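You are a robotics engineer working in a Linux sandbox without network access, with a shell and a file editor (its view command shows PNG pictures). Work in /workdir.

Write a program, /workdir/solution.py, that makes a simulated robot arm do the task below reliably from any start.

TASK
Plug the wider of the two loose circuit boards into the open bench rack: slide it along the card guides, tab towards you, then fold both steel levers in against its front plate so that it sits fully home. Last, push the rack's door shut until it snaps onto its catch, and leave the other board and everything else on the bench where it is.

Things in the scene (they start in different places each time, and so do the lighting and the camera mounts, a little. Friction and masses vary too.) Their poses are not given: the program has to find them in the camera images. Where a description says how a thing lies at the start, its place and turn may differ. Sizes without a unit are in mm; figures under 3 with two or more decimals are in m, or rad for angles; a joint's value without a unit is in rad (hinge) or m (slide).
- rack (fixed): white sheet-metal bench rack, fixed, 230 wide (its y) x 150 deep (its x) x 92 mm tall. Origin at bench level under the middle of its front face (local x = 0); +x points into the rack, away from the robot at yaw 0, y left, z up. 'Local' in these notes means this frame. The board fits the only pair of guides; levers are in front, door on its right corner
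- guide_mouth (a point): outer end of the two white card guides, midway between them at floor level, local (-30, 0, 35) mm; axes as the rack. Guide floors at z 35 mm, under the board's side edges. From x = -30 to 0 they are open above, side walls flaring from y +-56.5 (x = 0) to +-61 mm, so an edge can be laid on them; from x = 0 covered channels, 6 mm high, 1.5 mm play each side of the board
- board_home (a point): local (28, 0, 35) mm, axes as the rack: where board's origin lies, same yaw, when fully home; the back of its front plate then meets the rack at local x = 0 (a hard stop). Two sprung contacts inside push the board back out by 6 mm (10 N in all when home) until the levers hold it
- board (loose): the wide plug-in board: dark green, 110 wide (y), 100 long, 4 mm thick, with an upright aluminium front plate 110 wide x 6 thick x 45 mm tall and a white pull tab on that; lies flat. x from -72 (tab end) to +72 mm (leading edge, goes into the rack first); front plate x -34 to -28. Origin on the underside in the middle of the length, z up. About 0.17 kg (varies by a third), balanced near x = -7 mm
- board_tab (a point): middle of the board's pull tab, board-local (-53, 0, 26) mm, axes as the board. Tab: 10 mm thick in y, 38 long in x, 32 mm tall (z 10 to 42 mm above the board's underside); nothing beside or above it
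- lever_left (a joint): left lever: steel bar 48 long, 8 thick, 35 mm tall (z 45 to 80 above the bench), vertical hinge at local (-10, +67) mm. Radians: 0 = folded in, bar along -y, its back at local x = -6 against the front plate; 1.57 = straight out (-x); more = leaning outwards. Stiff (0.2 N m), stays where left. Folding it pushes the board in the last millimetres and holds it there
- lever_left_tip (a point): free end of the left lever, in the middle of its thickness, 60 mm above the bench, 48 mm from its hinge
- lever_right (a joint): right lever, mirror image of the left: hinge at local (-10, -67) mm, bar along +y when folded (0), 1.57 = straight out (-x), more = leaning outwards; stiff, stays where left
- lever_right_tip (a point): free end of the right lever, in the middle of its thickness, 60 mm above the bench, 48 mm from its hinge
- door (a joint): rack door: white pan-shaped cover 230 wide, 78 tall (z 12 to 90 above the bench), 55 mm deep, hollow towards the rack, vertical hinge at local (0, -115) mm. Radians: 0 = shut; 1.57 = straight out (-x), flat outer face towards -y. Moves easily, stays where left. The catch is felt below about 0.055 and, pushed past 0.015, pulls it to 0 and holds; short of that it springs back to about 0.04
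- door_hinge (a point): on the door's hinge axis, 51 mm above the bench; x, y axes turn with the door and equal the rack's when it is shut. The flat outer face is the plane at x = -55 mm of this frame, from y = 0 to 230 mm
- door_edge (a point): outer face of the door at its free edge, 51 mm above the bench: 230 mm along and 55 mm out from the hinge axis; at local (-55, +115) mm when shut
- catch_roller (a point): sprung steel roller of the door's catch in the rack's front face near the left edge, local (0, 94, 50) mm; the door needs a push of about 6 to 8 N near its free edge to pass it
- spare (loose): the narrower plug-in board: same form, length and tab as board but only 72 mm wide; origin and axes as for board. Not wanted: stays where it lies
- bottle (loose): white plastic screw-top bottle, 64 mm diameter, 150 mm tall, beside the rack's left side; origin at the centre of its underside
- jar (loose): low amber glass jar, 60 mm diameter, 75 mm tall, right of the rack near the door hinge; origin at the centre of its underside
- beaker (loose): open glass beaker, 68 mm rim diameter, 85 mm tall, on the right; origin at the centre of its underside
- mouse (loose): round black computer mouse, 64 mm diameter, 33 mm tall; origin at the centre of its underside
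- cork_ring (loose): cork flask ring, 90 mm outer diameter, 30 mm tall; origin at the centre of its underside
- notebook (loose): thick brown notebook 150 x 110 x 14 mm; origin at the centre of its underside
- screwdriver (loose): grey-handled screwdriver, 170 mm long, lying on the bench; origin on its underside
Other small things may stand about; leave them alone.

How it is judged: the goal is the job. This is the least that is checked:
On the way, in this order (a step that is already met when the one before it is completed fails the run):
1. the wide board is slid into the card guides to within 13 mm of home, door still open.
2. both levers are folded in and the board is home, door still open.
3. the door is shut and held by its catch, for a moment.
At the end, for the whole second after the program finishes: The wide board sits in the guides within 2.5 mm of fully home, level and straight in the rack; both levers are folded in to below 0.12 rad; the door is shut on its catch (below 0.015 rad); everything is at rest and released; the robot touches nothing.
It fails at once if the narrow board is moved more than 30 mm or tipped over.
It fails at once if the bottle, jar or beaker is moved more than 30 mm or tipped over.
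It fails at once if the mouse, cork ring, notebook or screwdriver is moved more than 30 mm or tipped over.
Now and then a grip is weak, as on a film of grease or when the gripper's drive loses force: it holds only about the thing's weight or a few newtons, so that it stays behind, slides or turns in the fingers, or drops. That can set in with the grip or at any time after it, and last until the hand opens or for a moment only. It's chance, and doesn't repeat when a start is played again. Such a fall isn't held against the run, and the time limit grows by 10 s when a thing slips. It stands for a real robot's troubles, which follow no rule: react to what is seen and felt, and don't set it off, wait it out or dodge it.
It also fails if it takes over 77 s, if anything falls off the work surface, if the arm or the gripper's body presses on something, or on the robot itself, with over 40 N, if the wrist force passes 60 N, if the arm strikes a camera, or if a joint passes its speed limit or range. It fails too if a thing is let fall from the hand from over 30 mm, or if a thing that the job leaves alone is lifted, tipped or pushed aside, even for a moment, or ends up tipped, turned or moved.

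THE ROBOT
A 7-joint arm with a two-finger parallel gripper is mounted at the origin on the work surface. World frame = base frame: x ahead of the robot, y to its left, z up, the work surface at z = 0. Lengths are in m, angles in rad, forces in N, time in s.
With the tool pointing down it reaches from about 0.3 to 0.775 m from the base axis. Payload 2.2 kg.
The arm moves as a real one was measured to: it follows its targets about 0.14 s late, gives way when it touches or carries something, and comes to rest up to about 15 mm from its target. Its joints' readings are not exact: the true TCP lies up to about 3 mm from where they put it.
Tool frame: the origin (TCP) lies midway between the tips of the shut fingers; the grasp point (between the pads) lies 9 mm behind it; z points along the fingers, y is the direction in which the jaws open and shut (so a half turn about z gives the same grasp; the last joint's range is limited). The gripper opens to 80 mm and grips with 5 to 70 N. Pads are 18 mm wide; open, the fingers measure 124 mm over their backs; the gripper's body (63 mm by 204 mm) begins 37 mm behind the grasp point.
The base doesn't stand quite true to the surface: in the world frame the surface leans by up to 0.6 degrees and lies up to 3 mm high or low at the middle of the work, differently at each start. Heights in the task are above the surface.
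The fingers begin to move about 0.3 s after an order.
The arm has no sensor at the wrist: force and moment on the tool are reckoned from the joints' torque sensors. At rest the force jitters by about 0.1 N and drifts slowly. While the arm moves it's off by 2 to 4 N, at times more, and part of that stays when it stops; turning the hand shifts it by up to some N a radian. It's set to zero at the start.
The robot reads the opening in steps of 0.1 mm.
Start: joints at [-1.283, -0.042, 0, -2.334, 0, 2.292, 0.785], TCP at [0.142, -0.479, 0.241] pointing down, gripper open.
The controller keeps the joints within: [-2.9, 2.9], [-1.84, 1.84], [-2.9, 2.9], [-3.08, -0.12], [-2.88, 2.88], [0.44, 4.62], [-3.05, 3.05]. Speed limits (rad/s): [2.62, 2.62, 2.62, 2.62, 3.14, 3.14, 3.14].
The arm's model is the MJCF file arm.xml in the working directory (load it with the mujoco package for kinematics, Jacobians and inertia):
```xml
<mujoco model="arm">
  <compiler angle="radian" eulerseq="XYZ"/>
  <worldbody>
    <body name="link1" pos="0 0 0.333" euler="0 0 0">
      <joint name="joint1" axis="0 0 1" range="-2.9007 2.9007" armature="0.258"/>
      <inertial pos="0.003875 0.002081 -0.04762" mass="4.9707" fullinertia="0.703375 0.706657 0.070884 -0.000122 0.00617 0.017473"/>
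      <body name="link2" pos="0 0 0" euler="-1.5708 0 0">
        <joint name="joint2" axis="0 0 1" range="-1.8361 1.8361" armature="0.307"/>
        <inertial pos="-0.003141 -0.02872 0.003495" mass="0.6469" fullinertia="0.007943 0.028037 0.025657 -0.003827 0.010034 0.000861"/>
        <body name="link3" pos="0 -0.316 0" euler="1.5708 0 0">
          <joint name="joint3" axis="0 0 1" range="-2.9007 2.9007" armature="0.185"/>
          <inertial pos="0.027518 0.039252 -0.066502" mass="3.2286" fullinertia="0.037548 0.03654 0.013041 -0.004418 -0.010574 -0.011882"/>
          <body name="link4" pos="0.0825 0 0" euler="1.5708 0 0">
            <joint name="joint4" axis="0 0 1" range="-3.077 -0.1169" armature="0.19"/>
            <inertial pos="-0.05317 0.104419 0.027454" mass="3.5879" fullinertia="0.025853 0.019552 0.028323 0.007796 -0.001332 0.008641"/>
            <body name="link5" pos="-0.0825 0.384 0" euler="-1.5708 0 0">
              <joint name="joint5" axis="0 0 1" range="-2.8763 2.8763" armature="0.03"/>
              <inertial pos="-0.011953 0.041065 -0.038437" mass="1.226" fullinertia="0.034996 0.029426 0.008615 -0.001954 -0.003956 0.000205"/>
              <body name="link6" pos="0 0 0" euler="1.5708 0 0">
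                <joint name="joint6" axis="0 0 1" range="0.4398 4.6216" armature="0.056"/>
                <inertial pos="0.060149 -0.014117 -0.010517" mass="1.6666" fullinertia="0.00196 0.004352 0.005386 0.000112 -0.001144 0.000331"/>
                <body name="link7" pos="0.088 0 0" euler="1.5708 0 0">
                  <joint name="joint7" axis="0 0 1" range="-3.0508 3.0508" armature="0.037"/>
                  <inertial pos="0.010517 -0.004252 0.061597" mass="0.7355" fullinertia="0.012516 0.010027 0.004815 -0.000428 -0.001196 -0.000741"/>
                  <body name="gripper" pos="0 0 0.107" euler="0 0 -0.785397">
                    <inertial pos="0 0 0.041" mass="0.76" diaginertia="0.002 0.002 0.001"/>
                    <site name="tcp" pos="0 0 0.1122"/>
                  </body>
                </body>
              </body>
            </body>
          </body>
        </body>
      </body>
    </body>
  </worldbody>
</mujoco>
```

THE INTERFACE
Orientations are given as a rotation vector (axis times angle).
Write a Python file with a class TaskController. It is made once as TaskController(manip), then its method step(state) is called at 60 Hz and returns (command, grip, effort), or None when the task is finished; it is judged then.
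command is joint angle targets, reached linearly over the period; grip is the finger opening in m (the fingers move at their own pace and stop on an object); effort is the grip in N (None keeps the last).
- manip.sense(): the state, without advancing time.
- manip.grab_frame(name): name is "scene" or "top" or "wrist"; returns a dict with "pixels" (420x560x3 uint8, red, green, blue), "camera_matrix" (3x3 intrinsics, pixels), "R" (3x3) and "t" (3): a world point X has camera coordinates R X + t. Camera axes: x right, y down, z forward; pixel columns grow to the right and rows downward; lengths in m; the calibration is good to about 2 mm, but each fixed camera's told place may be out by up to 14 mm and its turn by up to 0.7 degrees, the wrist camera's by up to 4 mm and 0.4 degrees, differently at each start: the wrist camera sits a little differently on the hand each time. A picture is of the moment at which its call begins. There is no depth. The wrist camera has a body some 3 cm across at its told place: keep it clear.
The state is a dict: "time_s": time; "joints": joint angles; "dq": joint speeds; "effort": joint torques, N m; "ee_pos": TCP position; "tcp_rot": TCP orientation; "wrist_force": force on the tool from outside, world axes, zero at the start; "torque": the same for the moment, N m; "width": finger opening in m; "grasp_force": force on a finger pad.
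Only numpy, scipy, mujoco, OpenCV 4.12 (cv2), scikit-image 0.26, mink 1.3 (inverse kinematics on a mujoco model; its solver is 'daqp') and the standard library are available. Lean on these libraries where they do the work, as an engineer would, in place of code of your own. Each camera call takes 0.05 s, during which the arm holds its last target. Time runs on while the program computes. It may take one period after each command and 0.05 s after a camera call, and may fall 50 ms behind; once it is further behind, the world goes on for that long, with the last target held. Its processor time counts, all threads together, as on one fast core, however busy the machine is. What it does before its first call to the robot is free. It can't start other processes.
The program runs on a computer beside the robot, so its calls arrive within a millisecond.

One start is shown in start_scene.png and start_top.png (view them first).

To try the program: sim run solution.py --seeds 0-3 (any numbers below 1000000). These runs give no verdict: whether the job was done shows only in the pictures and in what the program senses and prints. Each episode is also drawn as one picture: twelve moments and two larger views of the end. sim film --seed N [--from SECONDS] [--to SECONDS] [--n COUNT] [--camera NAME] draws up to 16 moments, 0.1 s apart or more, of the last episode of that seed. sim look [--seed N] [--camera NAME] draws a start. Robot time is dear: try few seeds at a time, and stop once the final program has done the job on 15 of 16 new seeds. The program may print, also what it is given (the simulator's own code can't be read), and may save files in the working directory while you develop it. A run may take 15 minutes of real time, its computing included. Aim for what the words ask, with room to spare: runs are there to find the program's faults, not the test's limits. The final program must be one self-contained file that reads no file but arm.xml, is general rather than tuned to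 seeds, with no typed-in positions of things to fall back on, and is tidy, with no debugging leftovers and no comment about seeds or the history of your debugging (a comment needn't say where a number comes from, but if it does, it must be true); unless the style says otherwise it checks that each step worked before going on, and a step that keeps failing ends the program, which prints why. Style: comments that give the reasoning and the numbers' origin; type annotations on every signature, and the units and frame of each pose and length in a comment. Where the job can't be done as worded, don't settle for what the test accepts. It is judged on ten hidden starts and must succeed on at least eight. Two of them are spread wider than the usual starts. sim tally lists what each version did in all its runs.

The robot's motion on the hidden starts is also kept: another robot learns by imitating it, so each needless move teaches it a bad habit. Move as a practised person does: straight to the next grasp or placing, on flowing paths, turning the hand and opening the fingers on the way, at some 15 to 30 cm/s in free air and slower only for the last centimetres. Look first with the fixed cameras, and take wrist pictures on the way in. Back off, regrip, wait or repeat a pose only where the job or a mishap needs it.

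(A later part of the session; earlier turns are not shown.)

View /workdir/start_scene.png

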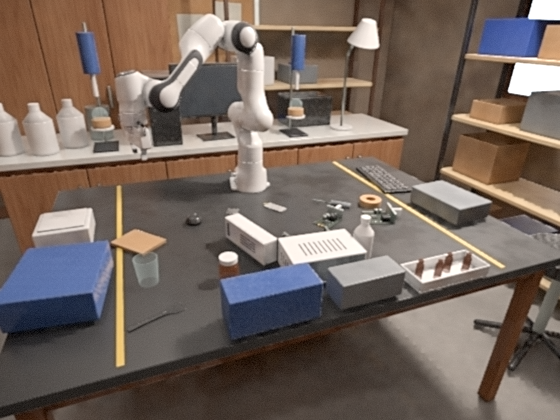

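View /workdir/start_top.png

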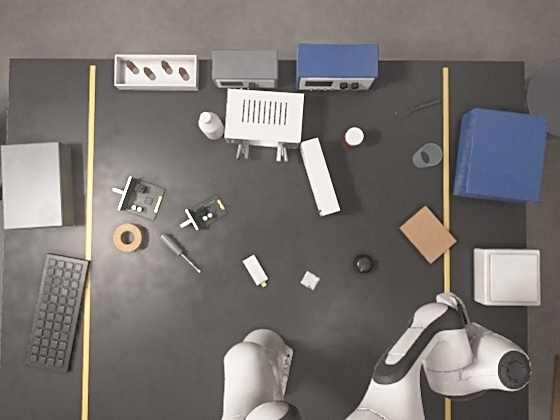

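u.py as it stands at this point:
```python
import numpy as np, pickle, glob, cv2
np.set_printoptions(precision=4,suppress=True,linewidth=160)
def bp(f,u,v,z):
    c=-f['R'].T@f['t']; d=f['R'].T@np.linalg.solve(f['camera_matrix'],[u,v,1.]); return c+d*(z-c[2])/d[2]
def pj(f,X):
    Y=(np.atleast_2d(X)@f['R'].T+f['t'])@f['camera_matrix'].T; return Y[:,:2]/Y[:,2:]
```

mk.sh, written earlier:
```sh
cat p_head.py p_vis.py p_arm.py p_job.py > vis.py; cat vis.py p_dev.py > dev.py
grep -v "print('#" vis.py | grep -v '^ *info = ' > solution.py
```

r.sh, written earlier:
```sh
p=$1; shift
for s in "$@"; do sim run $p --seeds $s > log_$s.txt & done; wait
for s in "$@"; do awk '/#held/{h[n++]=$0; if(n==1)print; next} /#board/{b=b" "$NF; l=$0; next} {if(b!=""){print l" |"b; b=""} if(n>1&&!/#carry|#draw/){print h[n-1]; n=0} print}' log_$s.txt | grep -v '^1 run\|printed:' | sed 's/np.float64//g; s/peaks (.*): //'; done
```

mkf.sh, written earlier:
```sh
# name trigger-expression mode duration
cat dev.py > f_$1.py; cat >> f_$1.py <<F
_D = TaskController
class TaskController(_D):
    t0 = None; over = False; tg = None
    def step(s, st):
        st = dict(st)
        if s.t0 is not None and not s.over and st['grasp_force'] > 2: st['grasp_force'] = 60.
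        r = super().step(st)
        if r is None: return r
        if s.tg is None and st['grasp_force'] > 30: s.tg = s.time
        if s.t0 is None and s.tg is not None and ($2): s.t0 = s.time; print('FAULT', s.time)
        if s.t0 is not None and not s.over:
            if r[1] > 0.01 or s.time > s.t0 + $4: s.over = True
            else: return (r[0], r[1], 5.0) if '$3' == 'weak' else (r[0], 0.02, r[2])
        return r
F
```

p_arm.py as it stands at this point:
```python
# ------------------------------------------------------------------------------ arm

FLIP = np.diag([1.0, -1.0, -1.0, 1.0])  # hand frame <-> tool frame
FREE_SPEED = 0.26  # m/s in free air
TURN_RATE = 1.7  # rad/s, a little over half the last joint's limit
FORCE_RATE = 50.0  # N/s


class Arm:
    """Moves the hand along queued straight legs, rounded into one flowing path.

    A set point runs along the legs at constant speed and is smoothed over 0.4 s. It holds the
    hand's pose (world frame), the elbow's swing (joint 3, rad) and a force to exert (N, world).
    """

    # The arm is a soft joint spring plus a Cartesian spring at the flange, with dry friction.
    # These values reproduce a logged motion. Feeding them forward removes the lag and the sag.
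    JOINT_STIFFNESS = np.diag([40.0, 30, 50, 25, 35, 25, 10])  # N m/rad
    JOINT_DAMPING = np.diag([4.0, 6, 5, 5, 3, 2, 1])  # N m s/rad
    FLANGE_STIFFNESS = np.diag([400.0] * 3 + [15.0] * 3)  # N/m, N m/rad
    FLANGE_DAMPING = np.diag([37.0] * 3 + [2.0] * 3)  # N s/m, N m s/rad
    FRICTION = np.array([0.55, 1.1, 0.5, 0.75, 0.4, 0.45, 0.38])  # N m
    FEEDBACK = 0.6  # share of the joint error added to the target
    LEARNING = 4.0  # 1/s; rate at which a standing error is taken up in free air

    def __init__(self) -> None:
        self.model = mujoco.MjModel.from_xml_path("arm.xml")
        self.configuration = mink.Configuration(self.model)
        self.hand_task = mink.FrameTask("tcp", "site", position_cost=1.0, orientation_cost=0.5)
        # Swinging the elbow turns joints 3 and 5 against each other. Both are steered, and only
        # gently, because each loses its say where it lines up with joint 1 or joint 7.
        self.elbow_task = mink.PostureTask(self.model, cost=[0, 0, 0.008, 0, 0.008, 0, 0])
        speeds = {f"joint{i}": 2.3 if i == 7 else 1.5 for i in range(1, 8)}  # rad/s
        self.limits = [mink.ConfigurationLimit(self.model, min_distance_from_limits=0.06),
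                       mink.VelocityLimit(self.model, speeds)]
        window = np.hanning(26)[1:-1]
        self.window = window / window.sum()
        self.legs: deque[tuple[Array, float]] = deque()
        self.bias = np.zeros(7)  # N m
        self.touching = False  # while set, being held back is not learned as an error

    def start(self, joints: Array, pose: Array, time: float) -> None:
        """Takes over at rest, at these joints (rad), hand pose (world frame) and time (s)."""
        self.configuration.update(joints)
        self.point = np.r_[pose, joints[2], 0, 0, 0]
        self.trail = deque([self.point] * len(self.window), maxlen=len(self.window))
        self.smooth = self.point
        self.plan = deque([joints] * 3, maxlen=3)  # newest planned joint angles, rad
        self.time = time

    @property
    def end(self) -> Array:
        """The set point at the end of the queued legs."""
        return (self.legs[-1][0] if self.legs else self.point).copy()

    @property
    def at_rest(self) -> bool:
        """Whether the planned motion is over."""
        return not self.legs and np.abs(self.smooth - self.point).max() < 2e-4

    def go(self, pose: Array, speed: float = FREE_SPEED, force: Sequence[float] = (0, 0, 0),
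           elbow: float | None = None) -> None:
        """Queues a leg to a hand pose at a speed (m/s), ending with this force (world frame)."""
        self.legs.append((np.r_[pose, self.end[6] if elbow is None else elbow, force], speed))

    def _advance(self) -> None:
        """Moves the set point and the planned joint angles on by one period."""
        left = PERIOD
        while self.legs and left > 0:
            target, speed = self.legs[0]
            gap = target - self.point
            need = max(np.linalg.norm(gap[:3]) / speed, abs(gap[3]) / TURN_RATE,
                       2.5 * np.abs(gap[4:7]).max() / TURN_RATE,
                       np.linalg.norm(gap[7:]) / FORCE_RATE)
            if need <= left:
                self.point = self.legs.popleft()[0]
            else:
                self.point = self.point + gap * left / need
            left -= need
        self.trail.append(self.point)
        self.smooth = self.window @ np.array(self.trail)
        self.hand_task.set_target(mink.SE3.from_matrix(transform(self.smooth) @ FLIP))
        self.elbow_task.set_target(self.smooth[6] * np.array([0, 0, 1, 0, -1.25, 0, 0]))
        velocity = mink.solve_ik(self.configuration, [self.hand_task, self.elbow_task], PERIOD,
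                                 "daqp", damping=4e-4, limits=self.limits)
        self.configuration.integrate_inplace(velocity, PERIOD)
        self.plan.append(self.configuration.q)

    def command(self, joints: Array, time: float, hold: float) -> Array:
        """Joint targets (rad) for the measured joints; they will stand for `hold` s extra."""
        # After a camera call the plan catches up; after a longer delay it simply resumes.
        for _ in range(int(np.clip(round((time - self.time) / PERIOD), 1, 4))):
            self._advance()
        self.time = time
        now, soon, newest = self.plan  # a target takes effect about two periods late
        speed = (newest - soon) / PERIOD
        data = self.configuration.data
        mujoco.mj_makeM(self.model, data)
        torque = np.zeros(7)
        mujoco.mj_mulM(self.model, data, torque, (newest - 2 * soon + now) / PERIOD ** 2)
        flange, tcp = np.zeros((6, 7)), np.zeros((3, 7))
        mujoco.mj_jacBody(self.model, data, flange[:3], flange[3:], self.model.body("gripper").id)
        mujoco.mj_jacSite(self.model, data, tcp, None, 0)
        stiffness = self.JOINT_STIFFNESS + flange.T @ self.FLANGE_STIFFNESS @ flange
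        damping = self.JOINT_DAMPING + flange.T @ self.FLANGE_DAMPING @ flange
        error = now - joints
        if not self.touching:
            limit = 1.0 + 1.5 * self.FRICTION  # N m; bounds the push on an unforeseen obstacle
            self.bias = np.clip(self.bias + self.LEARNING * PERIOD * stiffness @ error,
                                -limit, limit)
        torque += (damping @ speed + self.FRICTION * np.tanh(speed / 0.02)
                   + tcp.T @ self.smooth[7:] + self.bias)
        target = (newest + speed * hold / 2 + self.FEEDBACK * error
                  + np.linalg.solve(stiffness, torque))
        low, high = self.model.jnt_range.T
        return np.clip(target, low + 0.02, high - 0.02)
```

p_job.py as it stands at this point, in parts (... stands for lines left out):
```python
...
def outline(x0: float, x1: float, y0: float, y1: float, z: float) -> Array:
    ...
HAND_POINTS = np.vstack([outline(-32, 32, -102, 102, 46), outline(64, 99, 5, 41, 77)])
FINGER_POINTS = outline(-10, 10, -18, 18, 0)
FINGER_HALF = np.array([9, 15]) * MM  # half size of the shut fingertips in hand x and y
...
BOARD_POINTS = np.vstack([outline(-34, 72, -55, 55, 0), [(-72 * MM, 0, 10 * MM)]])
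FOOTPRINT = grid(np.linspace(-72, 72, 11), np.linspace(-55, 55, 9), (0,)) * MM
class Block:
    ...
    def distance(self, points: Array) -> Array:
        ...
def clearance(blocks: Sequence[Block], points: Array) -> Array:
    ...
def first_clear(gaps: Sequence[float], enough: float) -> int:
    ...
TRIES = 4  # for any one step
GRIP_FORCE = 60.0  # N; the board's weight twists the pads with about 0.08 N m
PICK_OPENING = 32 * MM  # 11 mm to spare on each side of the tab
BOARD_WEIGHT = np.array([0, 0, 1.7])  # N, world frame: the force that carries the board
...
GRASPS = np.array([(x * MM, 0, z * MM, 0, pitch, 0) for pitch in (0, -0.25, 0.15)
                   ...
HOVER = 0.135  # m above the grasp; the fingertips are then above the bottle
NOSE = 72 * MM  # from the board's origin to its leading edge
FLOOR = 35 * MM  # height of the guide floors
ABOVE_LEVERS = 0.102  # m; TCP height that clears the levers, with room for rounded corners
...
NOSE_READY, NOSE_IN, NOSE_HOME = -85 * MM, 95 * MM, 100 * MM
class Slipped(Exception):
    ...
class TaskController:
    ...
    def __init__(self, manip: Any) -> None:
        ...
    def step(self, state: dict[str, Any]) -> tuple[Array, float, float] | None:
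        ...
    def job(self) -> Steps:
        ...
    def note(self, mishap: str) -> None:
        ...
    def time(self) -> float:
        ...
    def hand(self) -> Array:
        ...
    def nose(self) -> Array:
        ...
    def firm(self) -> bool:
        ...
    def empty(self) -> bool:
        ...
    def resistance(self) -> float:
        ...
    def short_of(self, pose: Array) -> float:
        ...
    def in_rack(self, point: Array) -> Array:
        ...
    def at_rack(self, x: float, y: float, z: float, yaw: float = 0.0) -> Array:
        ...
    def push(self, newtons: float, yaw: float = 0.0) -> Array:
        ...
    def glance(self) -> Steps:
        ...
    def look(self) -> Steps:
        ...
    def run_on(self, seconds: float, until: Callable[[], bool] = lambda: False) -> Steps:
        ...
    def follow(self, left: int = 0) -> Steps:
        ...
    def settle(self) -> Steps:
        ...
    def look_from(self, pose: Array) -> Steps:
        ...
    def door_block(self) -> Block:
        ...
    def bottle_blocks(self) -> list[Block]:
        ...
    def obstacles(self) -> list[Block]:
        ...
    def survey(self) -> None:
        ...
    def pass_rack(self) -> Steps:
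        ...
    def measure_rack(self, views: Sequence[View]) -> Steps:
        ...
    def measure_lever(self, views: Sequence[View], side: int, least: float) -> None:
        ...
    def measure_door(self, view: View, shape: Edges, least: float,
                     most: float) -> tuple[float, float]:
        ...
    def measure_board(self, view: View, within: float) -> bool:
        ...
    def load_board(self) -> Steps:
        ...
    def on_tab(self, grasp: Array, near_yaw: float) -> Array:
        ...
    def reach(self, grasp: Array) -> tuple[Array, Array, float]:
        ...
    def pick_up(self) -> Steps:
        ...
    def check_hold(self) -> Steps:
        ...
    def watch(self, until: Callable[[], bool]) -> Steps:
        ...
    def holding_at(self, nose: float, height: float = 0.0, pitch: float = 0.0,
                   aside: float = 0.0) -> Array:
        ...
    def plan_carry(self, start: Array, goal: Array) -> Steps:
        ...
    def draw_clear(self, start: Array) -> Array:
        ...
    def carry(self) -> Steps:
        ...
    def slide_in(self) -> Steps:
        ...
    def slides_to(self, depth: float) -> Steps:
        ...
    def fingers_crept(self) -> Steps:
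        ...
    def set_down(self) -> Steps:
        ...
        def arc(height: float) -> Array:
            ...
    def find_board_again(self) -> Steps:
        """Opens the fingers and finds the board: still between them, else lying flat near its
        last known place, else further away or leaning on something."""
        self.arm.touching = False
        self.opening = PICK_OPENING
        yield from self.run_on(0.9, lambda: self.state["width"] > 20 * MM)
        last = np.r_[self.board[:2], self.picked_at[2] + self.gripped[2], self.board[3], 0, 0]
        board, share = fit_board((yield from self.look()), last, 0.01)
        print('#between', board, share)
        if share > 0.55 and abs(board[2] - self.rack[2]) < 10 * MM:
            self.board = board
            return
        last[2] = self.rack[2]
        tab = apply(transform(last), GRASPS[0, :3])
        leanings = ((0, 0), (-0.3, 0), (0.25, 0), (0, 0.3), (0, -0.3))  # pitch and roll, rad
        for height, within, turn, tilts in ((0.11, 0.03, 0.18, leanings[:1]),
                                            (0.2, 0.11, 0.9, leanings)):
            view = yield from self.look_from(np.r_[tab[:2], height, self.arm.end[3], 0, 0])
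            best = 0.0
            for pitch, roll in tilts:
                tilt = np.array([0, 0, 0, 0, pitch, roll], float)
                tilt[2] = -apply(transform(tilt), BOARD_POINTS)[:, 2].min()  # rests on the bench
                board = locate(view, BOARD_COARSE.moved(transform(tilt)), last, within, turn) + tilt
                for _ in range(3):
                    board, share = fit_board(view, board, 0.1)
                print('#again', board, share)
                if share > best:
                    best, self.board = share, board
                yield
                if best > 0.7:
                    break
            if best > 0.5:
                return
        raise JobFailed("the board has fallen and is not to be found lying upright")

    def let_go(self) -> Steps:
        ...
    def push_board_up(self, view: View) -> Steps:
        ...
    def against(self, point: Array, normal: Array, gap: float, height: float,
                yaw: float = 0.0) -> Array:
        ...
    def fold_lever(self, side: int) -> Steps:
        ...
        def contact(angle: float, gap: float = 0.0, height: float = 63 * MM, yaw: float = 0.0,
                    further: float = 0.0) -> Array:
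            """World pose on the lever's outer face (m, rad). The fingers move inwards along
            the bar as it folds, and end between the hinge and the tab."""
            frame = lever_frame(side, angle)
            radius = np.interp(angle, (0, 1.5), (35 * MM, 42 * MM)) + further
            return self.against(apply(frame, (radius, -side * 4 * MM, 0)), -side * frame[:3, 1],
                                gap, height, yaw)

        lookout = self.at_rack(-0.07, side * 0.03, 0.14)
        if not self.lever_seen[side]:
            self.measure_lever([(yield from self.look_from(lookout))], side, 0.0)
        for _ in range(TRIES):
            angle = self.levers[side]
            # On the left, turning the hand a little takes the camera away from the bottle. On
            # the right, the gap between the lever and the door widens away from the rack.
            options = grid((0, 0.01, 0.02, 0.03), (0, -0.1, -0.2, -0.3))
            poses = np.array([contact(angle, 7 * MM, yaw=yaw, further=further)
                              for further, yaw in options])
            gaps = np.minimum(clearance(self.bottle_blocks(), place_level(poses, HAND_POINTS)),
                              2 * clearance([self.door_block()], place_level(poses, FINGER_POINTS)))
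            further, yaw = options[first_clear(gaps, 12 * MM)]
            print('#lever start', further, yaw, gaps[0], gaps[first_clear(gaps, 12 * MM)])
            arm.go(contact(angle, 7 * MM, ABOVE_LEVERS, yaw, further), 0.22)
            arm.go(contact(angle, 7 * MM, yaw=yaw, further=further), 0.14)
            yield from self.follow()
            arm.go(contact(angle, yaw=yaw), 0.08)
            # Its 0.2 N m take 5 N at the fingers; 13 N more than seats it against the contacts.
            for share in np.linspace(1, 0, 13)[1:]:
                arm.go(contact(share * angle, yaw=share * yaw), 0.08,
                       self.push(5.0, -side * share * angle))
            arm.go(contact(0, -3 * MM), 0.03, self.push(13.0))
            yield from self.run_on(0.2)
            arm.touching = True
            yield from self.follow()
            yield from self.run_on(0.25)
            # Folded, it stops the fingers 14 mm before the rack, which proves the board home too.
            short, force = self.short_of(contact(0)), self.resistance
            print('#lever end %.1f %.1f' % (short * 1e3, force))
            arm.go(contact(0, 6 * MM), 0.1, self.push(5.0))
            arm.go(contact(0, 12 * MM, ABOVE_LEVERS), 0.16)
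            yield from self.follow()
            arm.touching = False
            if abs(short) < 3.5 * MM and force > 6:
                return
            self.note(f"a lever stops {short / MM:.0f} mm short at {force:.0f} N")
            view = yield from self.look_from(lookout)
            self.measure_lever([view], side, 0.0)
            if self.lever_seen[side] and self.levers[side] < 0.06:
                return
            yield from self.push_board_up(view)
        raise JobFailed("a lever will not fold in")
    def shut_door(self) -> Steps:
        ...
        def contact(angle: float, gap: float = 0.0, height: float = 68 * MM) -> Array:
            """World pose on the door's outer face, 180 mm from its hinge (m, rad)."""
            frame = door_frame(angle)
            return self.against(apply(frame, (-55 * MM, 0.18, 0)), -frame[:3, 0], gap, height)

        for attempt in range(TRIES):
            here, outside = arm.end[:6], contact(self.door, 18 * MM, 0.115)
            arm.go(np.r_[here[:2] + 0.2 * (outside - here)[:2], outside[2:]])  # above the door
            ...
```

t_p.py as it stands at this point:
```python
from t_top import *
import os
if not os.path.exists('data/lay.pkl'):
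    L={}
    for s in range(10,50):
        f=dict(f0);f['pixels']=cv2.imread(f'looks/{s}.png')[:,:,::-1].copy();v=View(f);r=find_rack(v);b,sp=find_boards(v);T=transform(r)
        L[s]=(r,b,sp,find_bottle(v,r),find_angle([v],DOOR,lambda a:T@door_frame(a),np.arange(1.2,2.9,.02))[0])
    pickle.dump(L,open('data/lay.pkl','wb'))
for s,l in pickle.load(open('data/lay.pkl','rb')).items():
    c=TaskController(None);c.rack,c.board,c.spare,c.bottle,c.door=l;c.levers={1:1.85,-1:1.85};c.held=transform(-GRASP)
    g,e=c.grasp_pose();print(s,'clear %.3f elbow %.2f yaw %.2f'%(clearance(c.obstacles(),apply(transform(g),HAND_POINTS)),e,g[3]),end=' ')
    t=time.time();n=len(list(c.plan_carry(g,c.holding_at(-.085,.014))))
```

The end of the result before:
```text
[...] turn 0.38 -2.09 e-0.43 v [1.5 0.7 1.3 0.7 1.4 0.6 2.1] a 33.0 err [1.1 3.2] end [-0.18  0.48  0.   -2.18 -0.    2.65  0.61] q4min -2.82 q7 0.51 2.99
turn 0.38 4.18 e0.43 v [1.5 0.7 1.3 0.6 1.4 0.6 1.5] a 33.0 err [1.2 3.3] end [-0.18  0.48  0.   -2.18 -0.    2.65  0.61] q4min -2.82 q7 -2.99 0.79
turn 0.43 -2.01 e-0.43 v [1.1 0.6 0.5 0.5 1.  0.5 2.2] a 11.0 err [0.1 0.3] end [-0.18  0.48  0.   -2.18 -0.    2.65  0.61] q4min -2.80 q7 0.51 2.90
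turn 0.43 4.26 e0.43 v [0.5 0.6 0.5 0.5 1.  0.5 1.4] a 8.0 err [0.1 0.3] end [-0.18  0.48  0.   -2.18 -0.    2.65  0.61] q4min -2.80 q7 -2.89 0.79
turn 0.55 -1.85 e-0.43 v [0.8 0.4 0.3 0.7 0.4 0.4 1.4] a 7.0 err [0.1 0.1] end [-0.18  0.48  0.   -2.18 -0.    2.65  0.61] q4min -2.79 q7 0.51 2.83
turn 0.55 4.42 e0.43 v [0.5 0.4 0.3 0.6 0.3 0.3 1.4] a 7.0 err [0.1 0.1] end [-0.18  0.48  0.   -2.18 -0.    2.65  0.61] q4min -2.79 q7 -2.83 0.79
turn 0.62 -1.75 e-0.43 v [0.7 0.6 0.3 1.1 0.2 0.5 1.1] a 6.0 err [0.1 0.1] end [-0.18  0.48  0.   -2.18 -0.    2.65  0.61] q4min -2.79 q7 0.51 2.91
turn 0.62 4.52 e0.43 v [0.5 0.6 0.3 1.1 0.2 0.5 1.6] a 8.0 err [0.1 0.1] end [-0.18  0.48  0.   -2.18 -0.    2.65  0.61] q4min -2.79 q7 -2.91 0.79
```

```bash
cd /workdir; python - <<'E'
def rep(s,a,b):
    assert s.count(a)==1,(s.count(a),a);return s.replace(a,b)
s=open('p_arm.py').read()
s=rep(s,"        mujoco.mj_mulM(self.model, data, torque, (newest - 2 * soon + now) / PERIOD ** 2)","""        # Accelerations are capped at 8 rad/s^2, so that meeting a limit gives no jolt.
        mujoco.mj_mulM(self.model, data, torque,
                       np.clip((newest - 2 * soon + now) / PERIOD ** 2, -8, 8))""")
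s=rep(s,"2.5 * np.abs(gap[4:7]).max() / TURN_RATE,\n                       np.linalg","np.abs(gap[4:7]).max() / TILT_RATE, np.linalg")
s=rep(s,"FORCE_RATE = 50","TILT_RATE = 0.45  # rad/s for pitch, roll and the elbow\nFORCE_RATE = 50")
open('p_arm.py','w').write(s)
E
sh mk.sh
sh mkf.sh a "s.time>s.tg+0.75" loose 0.42; sh mkf.sh b "s.nose[0]>-.04 and abs(s.nose[1])<.01" drop 0.5
cat dev.py > f_c.py; cat >> f_c.py <<'E'
_D = TaskController
class TaskController(_D):
    n = 0; k = 0
    def holding_at(s, nose, height=0., pitch=0., aside=0.):
        if nose == -20 * MM: s.n += 1
        return super().holding_at(nose, height + (0.007 if s.n == 0 else 0), pitch, aside)
    def push(s, n, yaw=0.):
        if n == 13.0:
            s.k += 1
            if s.k == 3: n = 0.
        return super().push(n, yaw)
E
cat dev.py > f_d.py; cat >> f_d.py <<'E'
NOSE_IN = 80 * MM
E
sh r.sh f_a.py 29 & sh r.sh f_b.py 24 > o_b & sh r.sh f_c.py 30 > o_c & sh r.sh f_d.py 20 > o_d; wait; cat o_b o_c o_d
```

```text
seed 29: ran (29.75 s, 0.33 s of it while the program computed)
  {'wrist_N': 25.08, 'joint_speed': 0.38}
    #cam [([1.9, 2.0, -2.6], 0.91), ([1.7, 2.0, -2.5], 0.91), ([1.5, 2.0, -2.5], 0.73), ([2.1, 2.0, -2.6], 0.88)]
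    #rack [ 0.5699 -0.0513  0.001  -0.087   0.0001 -0.0015] 0.74 [ 0.0022 -0.0006  0.001  -0.0043  0.0001 -0.0015]
    #lever seen 1.64 0.50
    #lever seen 1.83 0.58
    #board 4.43 [ 0.4593  0.3641 -0.0028 -0.9387] 0.47 | 0.47
    #grasp 0.09801094325329511 [-0.054  0.     0.021  0.     0.     0.   ] 0.0
    #held 6.35 [ 0.0532  0.0003 -0.0204 -0.0005 -0.0054  0.0031] 0.66 0.00969 60
    #board 5.48 [ 0.4596  0.3651 -0.0033 -0.944 ] 0.62 | 0.48 0.56 0.67 0.79 0.62
    #draw 0.0618705132823254 (0.0, 0.0)
    #carry (0.065, array([ 0. , -0.1,  0. ]), (0.017292478911329335), (0.38095238095238093), (4.739148065995639))
    #held 7.03 [ 0.0531  0.0004 -0.0204 -0.0005 -0.0003  0.0022] 0.61 0.00969 60
    FAULT 7.1
    At 7.1 s: the grip has gone weak.
    #site [ 0.3967  0.3884  0.0177 -0.929   0.     -0.    ] [ 0.3967  0.3884  0.0177 -0.929 ] 66
    #between [ 0.4286  0.3447 -0.0029 -0.9232  0.0026 -0.0011] 0.5259259259259259
    #again [ 0.4294  0.3443 -0.0028 -0.9162 -0.0101 -0.0073] 0.8263473053892215
    #board 9.68 [ 0.4293  0.3443 -0.0029 -0.917 ] 0.85 | 0.85
    #grasp 0.0835186915860347 [-0.054  0.     0.021  0.     0.     0.   ] 0.0
    #held 10.92 [ 0.0537  0.0006 -0.0208  0.0028  0.0006  0.0086] 0.70 0.00969 60
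    #board 10.07 [ 0.429   0.3444 -0.0029 -0.9171] 0.51 | 0.77 0.51
    #draw 0.03333406766958624 (0.0, 0.0)
    #carry (0.065, array([ 0. , -0.1,  0.5]), (0.0179239737890807), (0.42857142857142855), (4.5339978782841435))
    #held 13.92 [ 0.0536  0.0006 -0.0209  0.0036  0.0042  0.0027] 0.71 0.00969 60
    #crept 0.1 0.85
    #in [ 0.0207 -0.0011  0.0352 -0.0033 -0.0033 -0.0068] 6.246187031276831
    #lever start 0.0 0.0 0.02285242248499423 0.02285242248499423
    #lever end 1.3 20.2
    #lever start 0.0 0.0 0.015553782218147516 0.015553782218147516
    #lever end 1.2 19.4
    VERIFY levers [array([0.067, 0.769]), array([0.057, 0.577])] tab (0.0013668533657710859, 0.9)
    #door -0.1 -0.001 0.89
    Done at 28.4 s: board home, levers folded, door on its catch.
    data/r_0.570_-0.051.pkl
seed 29 drawn, picture: /workdir/pics/film_22_29.png
seed 24: ran (31.52 s, 0.4 s of it while the program computed)
  {'wrist_N': 24.62, 'joint_speed': 0.67}
    #cam [([-2.7, -1.3, 1.3], 0.95), ([-2.7, -1.3, 1.3], 0.91), ([-2.6, -1.3, 1.4], 0.92), ([-2.7, -1.3, 1.4], 0.92)]
    #rack [ 0.5862  0.0188  0.0032  0.0019 -0.0001  0.0016] 0.90 [ 0.0117 -0.0183  0.0032  0.0005 -0.0001  0.0016]
    #lever seen 1.64 1.00
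    #lever seen 1.79 0.71
    #board 4.03 [0.4893 0.266  0.0046 0.1322] 0.85 | 0.85
    #grasp 0.03359927932676991 [-0.054  0.     0.021  0.     0.     0.   ] 0.0
    #held 5.73 [ 0.0543  0.0004 -0.0216  0.0022 -0.0121  0.0057] 0.67 0.00969 60
    #board 4.88 [0.4881 0.2678 0.0053 0.131 ] 0.82 | 0.90 0.86 0.85 0.82
    #draw 0.013149850602246585 (0.0, 0.0)
    #carry (0.065, array([0. , 0.1, 0. ]), (0.018529643632327498), (0.47619047619047616), (3.092503384315167))
    #held 7.97 [ 0.0542  0.0004 -0.0219  0.001  -0.0104  0.0052] 0.64 0.00969 60
    FAULT 8.1167
    #in [-0.064   0.0005  0.0355 -0.0017  0.0111  0.001 ] 0.6440203087408373
    At 9.0 s: the board has left the fingers.
    #between [ 0.4631  0.0208  0.0073  0.0143 -0.0007 -0.0035] 0.09895833333333333
    #again [ 0.4696  0.0202  0.0048  0.0241 -0.0304 -0.0381] 0.42857142857142855
    #again [ 0.4692  0.0193  0.0082  0.0216  0.0108 -0.0589] 0.4941860465116279
    #again [ 0.4802  0.0192  0.0128  0.0066 -0.2993  0.0031] 0.91875
    #board 11.58 [0.4802 0.0191 0.0128 0.0066] 0.90 | 0.90
    #grasp 0.05276750255385804 [-0.054  0.     0.021  0.     0.     0.   ] 0.0
    #held 13.32 [ 0.0538  0.0003 -0.0215  0.0019 -0.0081  0.0003] 0.65 0.00969 60
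    #board 12.45 [0.479  0.0197 0.0141 0.0085] 0.85 | 0.91 0.90 0.85 0.85
    #draw 0.0 ((-0.02499909081286253), (-0.00021321006133034892))
    #carry (0.115, array([0., 0., 0.]), (0.029468092089761116), (0.0), (2.2665059932535248))
    #held 15.83 [ 0.0537  0.0003 -0.0217  0.0006 -0.006   0.0021] 0.67 0.00969 60
    #crept 0.1 0.53
    #in [ 0.0206  0.0008  0.0345 -0.0102 -0.0042  0.0021] 1.1790097127030912
    #lever start 0.0 0.0 0.016708033649128182 0.016708033649128182
    #lever end 1.7 15.7
    #lever start 0.01 0.0 0.01168228887506817 0.014070897826657935
    #lever end 1.1 14.9
    VERIFY levers [array([0.068, 0.5  ]), array([0.047, 0.731])] tab (0.001048237883139718, 0.9)
    #door 0.5 0.002 1.00
    Done at 30.2 s: board home, levers folded, door on its catch.
    data/r_0.586_0.019.pkl
seed 24 drawn, picture: /workdir/pics/film_23_24.png
seed 30: ran (27.71 s, 0.19 s of it while the program computed)
  {'wrist_N': 26.22, 'joint_speed': 0.47}
    #cam [([2.2, 1.7, 0.2], 0.81), ([2.6, 1.8, 0.7], 0.95), ([2.7, 1.9, 0.8], 0.94), ([2.6, 1.8, 0.8], 0.95)]
    #rack [ 0.6102 -0.1411  0.0019  0.0427 -0.0029 -0.0062] 0.74 [ 0.0126  0.0005  0.0019 -0.0004 -0.0029 -0.0062]
    #lever seen 1.71 0.46
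    #lever seen 1.76 0.73
    #board 3.89 [ 0.5619  0.1956 -0.0039 -1.7947] 0.59 | 0.59
    #grasp 0.02683264442585349 [-0.054  0.     0.021  0.     0.     0.   ] -0.18077529024098057
    #held 5.72 [ 0.0528  0.0002 -0.0202 -0.0021 -0.0071  0.009 ] 0.62 0.00969 60
    #board 4.88 [ 0.5619  0.1951 -0.0016 -1.7955] 0.66 | 0.60 0.64 0.77 0.73 0.66
    #draw 0.07281847591337146 (0.0, 0.0)
    #carry (0.065, array([-0.1,  0. ,  0.5]), (0.02443295627743627), (0.0), (3.6527916758273427))
    #held 8.89 [ 0.0524  0.0001 -0.0204 -0.003  -0.0093  0.0079] 0.73 0.00969 60
    #crept 0.0 0.65
    #in [ 0.0202 -0.0001  0.0361  0.01    0.0097 -0.0086] 3.228185866965169
    #lever start 0.0 -0.1 0.007541652748596882 0.015996473699693065
    #lever end 1.2 17.2
    #lever start 0.0 0.0 0.029560471174643332 0.029560471174643332
    #lever end 0.8 15.7
    VERIFY levers [array([0.044, 0.654]), array([0.027, 0.462])] tab (0.00041255708985587624, 0.7)
    #door 9.3 0.047 1.00
    At 24.0 s: the door is not on its catch.
    #door -0.5 -0.004 1.00
    Done at 26.4 s: board home, levers folded, door on its catch.
    data/r_0.610_-0.141.pkl
seed 30 drawn, picture: /workdir/pics/film_25_30.png
seed 20: ran (24.3 s, 0.2 s of it while the program computed)
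  {'wrist_N': 21.71, 'joint_speed': 0.57}
    #cam [([-0.5, 1.8, -4.9], 0.59), ([-1.1, 1.4, -2.8], 0.55), ([-0.3, 1.9, -1.9], 0.75), ([-0.3, 1.9, -1.9], 0.67)]
    #rack [ 0.5894 -0.0929  0.0033  0.0095 -0.0024 -0.0036] 0.76 [-0.0021  0.0071  0.0033 -0.0028 -0.0024 -0.0036]
    #lever seen 1.81 0.75
    #lever seen 1.60 0.83
    #board 3.87 [ 0.4093  0.2124 -0.0024 -2.6532] 0.89 | 0.89
    #grasp 0.10837101363805612 [-0.054  0.     0.021  0.     0.     0.   ] 0.0
    #held 5.70 [ 0.054   0.0002 -0.0211 -0.0014  0.0044  0.0019] 0.70 0.00969 60
    #board 4.87 [ 0.4074  0.2133 -0.0002 -2.6438] 0.78 | 0.78 0.86 0.90 0.80 0.78
    #draw 0.08409550364106451 (0.0, 0.0)
    #carry (0.065, array([0. , 0. , 0.5]), (0.023394688026005667), (0.0), (3.828862693694223))
    #held 8.90 [ 0.0535 -0.     -0.0214 -0.0047  0.0054  0.0031] 0.64 0.00969 60
    #crept 0.1 0.59
    #in [ 0.0051  0.0011  0.0338  0.0079  0.0009 -0.0029] 4.68705740967587
    #lever start 0.0 -0.2 0.0 0.016394934628570484
    #lever end -0.4 17.6
    #lever start 0.0 0.0 0.031256520391792386 0.031256520391792386
    #lever end -1.0 17.2
    VERIFY levers [array([0.02 , 0.462]), array([-0.002,  0.692])] tab (-0.0007865271607855628, 0.6)
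    #door -1.9 -0.012 0.69
    Done at 22.9 s: board home, levers folded, door on its catch.
    data/r_0.589_-0.093.pkl
seed 20 drawn, picture: /workdir/pics/film_24_20.png
```

```bash
cd /workdir; python - <<'E'
def rep(s,a,b):
    assert s.count(a)==1,(s.count(a),a);return s.replace(a,b)
s=open('p_job.py').read()
s=rep(s,'''            """World pose on the door's outer face, 180 mm from its hinge (m, rad)."""
            frame = door_frame(angle)
            return self.against(apply(frame, (-55 * MM, 0.18, 0)), -frame[:3, 0], gap, height)
''','''            """World pose on the door's outer face, 180 mm from its hinge (m, rad). At the end
            of the arm's reach the fingers point outwards, which gains 0.22 m per rad."""
            frame = door_frame(angle)
            pose = self.against(apply(frame, (-55 * MM, 0.18, 0)), -frame[:3, 0], gap, height)
            lean = np.clip((np.hypot(*pose[:2]) - 0.765) / 0.22, 0, 0.28)
            bearing = np.arctan2(pose[1], pose[0]) - pose[3]
            # The leaning body is lifted a little to stay above the door.
            return pose + lean * np.array([0, 0, 0.03, 0, -np.cos(bearing), np.sin(bearing)])
''')
s=rep(s,"arm.go(np.r_[here[:2] + 0.2 * (outside - here)[:2], outside[2:]])  # above the door","arm.go(np.r_[here[:2] + 0.2 * (outside - here)[:2], outside[2:4], 0, 0])  # above the door")
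s=rep(s,"if share > 0.55 and abs(board[2]","if share > 0.47 and abs(board[2]")
s=rep(s,"if abs(short) < 3.5 * MM and force > 6:","if -3.5 * MM < short < 4 * MM and force > 6:")
s=rep(s,'''            view = yield from self.look_from(lookout)
            self.measure_lever([view], side, 0.0)
            if self.lever_seen[side] and self.levers[side] < 0.06:
''','''            view = yield from self.look_from(lookout)
            self.rack = fit([view], lambda pose: RACK_TOP.moved(transform(pose)), self.rack,
                            np.array([3 * MM, 3 * MM, 1e-5, 0.003, 1e-5, 1e-5]))[0]
            self.measure_lever([view], side, 0.0)
            if self.lever_seen[side] and self.levers[side] < 0.08:
''')
open('p_job.py','w').write(s)
E
sh mk.sh; python - <<'E'
from u import *
from vis import *
R=[]
for s,l in pickle.load(open('data/lay.pkl','rb')).items():
    c=TaskController(None);c.rack=l[0];r=[]
    for a in np.r_[l[4],np.arange(0,l[4],.1)]:
        f=door_frame(a);r.append(np.hypot(*c.against(apply(f,(-.055,.18,0)),-f[:3,0],.018,.07)[:2]))
    R.append((r[0],min(r),s,np.hypot(*apply(transform(l[1]),GRASPS[0,:3])[:2])))
R=np.array(R);print(R[np.argsort(-R[:,0])][:5],R[:,1].min(),R[:,3].min(),R[:,3].max())
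E
cat dev.py > f_c.py; cat >> f_c.py <<'E'
_D = TaskController
class TaskController(_D):
    n = 0; k = 0
    def holding_at(s, nose, height=0., pitch=0., aside=0.):
        if nose == -20 * MM: s.n += 1
        return super().holding_at(nose, height + (0.013 if s.n == 0 and nose > -.05 and height != -FLOOR else 0), pitch, aside)
E
cat dev.py > f_d.py; cat >> f_d.py <<'E'
NOSE_IN = 70 * MM
E
sed 's/- 0.765) \/ 0.22/- 0.68) \/ 0.22/' dev.py > f_a.py
sh r.sh f_a.py 45 > o_a & sh r.sh f_c.py 34 > o_c & sh r.sh f_d.py 41 > o_d; wait; cat o_a o_c o_d | grep -v '#board\|#cam'
```

```text
[[ 0.7297  0.4929 35.      0.4565]
 [ 0.6926  0.4773 30.      0.6152]
 [ 0.6781  0.4933 14.      0.6707]
 [ 0.6661  0.4932 42.      0.5601]
 [ 0.6652  0.4983 34.      0.5748]] 0.376070660635974 0.45649807227907274 0.7318724419715221
seed 45: ran (24.51 s, 0.31 s of it while the program computed)
  {'wrist_N': 21.8, 'joint_speed': 0.64}
    #rack [ 0.5499 -0.0762  0.0016  0.1282  0.0069  0.0031] 0.88 [-0.0146  0.0077  0.0016  0.0009  0.0069  0.0031]
    #lever seen 1.69 0.83
    #lever seen 1.76 0.90
    #grasp 0.05274455255214703 [-0.054  0.     0.021  0.     0.     0.   ] 0.0
    #held 5.84 [ 0.0541  0.0002 -0.0214  0.0008  0.0024 -0.0016] 0.65 0.00969 60
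    #draw 0.08905288552777559 (0.0, 0.0)
    #carry (0.065, array([0. , 0.1, 0.5]), (0.02047283044280583), (0.0), (3.255081131424737))
    #held 8.62 [ 0.0541  0.0002 -0.0213  0.0052 -0.0064 -0.0094] 0.64 0.00969 60
    #crept 0.0 0.77
    #in [ 0.0205 -0.0005  0.0357 -0.001  -0.0056  0.0002] 2.4570663040577037
    #lever start 0.0 0.0 0.017166153448713743 0.017166153448713743
    #lever end -0.2 15.9
    #lever start 0.0 0.0 0.03159710666330251 0.03159710666330251
    #lever end -0.7 16.4
    VERIFY levers [array([0.017, 0.731]), array([0.014, 0.654])] tab (-0.0001771263639148709, 0.8)
    #door -1.8 -0.007 1.00
    Done at 23.2 s: board home, levers folded, door on its catch.
    data/r_0.550_-0.076.pkl
seed 45 drawn, picture: /workdir/pics/film_28_45.png
seed 34: ran (27.22 s, 0.17 s of it while the program computed)
  {'wrist_N': 23.14, 'joint_speed': 0.38}
    #rack [ 0.6501 -0.0797 -0.003   0.0633  0.0009 -0.0026] 0.88 [ 0.0042  0.0064 -0.003   0.0005  0.0009 -0.0026]
    #lever seen 1.83 0.94
    #lever seen 1.70 0.83
    #grasp 0.022568453107709403 [-0.054  0.     0.021  0.     0.     0.   ] 0.0
    #held 6.41 [ 0.0527  0.     -0.0213  0.0033  0.0088 -0.007 ] 0.58 0.00969 60
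    #draw 0.032650271874917015 (0.0, 0.0)
    #carry (0.065, array([0. , 0.1, 0. ]), (0.030872816748231748), (0.0), (3.687206312018117))
    #held 9.53 [ 0.0523  0.0002 -0.0216  0.0018  0.0118 -0.0066] 0.67 0.00969 60
    #in [-0.0722  0.0004  0.0441 -0.0011  0.0316  0.008 ] 6.9567121674783445
    At 10.6 s: the board catches -0 mm into the rack.
    #held 11.21 [ 0.0523  0.0002 -0.0216  0.0022  0.011  -0.007 ] 0.70 0.00969 60
    #crept -0.0 0.77
    #in [ 0.0201 -0.0001  0.0352  0.005  -0.0017 -0.0018] -1.5997363057333391
    #lever start 0.0 -0.1 0.0044957001643083925 0.014329330147341317
    #lever end 0.5 15.0
    #lever start 0.0 0.0 0.029597832447206485 0.029597832447206485
    #lever end 0.0 13.7
    VERIFY levers [array([0.047, 0.346]), array([0.023, 0.538])] tab (0.00044059144021635203, 0.8)
    #door -0.9 -0.003 1.00
    Done at 25.9 s: board home, levers folded, door on its catch.
    data/r_0.650_-0.080.pkl
seed 34 drawn, picture: /workdir/pics/film_27_34.png
seed 41: ran (22.92 s, 0.26 s of it while the program computed)
  {'wrist_N': 22.07, 'joint_speed': 0.45}
    #rack [ 0.6021 -0.041   0.0046  0.1319  0.0008 -0.0025] 0.86 [ 0.0094 -0.0116  0.0046  0.0022  0.0008 -0.0025]
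    #lever seen 1.81 0.71
    #lever seen 1.77 0.77
    #grasp 0.03460380724940835 [-0.054  0.     0.021  0.     0.     0.   ] 0.0
    #held 5.39 [ 0.0546  0.     -0.0215 -0.0007  0.0159 -0.0027] 0.65 0.00969 60
    #draw 0.10195658457987675 (0.0, 0.0)
    #carry (0.065, array([-0.1,  0. ,  0.5]), (0.03292934353639007), (0.0), (2.337453969406279))
    #held 7.47 [ 0.0545  0.     -0.0216 -0.0006  0.0207 -0.0008] 0.65 0.00969 60
    #crept 0.0 0.80
    #in [-0.0041  0.0004  0.0331  0.      0.0028  0.0018] 1.5819292380474874
    #lever start 0.0 -0.1 0.008188855588545532 0.016873907891716947
    #lever end 0.6 16.9
    #lever start 0.0 0.0 0.013921301930932883 0.013921301930932883
    #lever end 0.1 15.6
    VERIFY levers [array([0.043, 0.808]), array([0.03 , 0.577])] tab (2.9473374271134007e-05, 0.7)
    #door -0.9 -0.006 1.00
    Done at 21.6 s: board home, levers folded, door on its catch.
    data/r_0.602_-0.041.pkl
seed 41 drawn, picture: /workdir/pics/film_26_41.png
```

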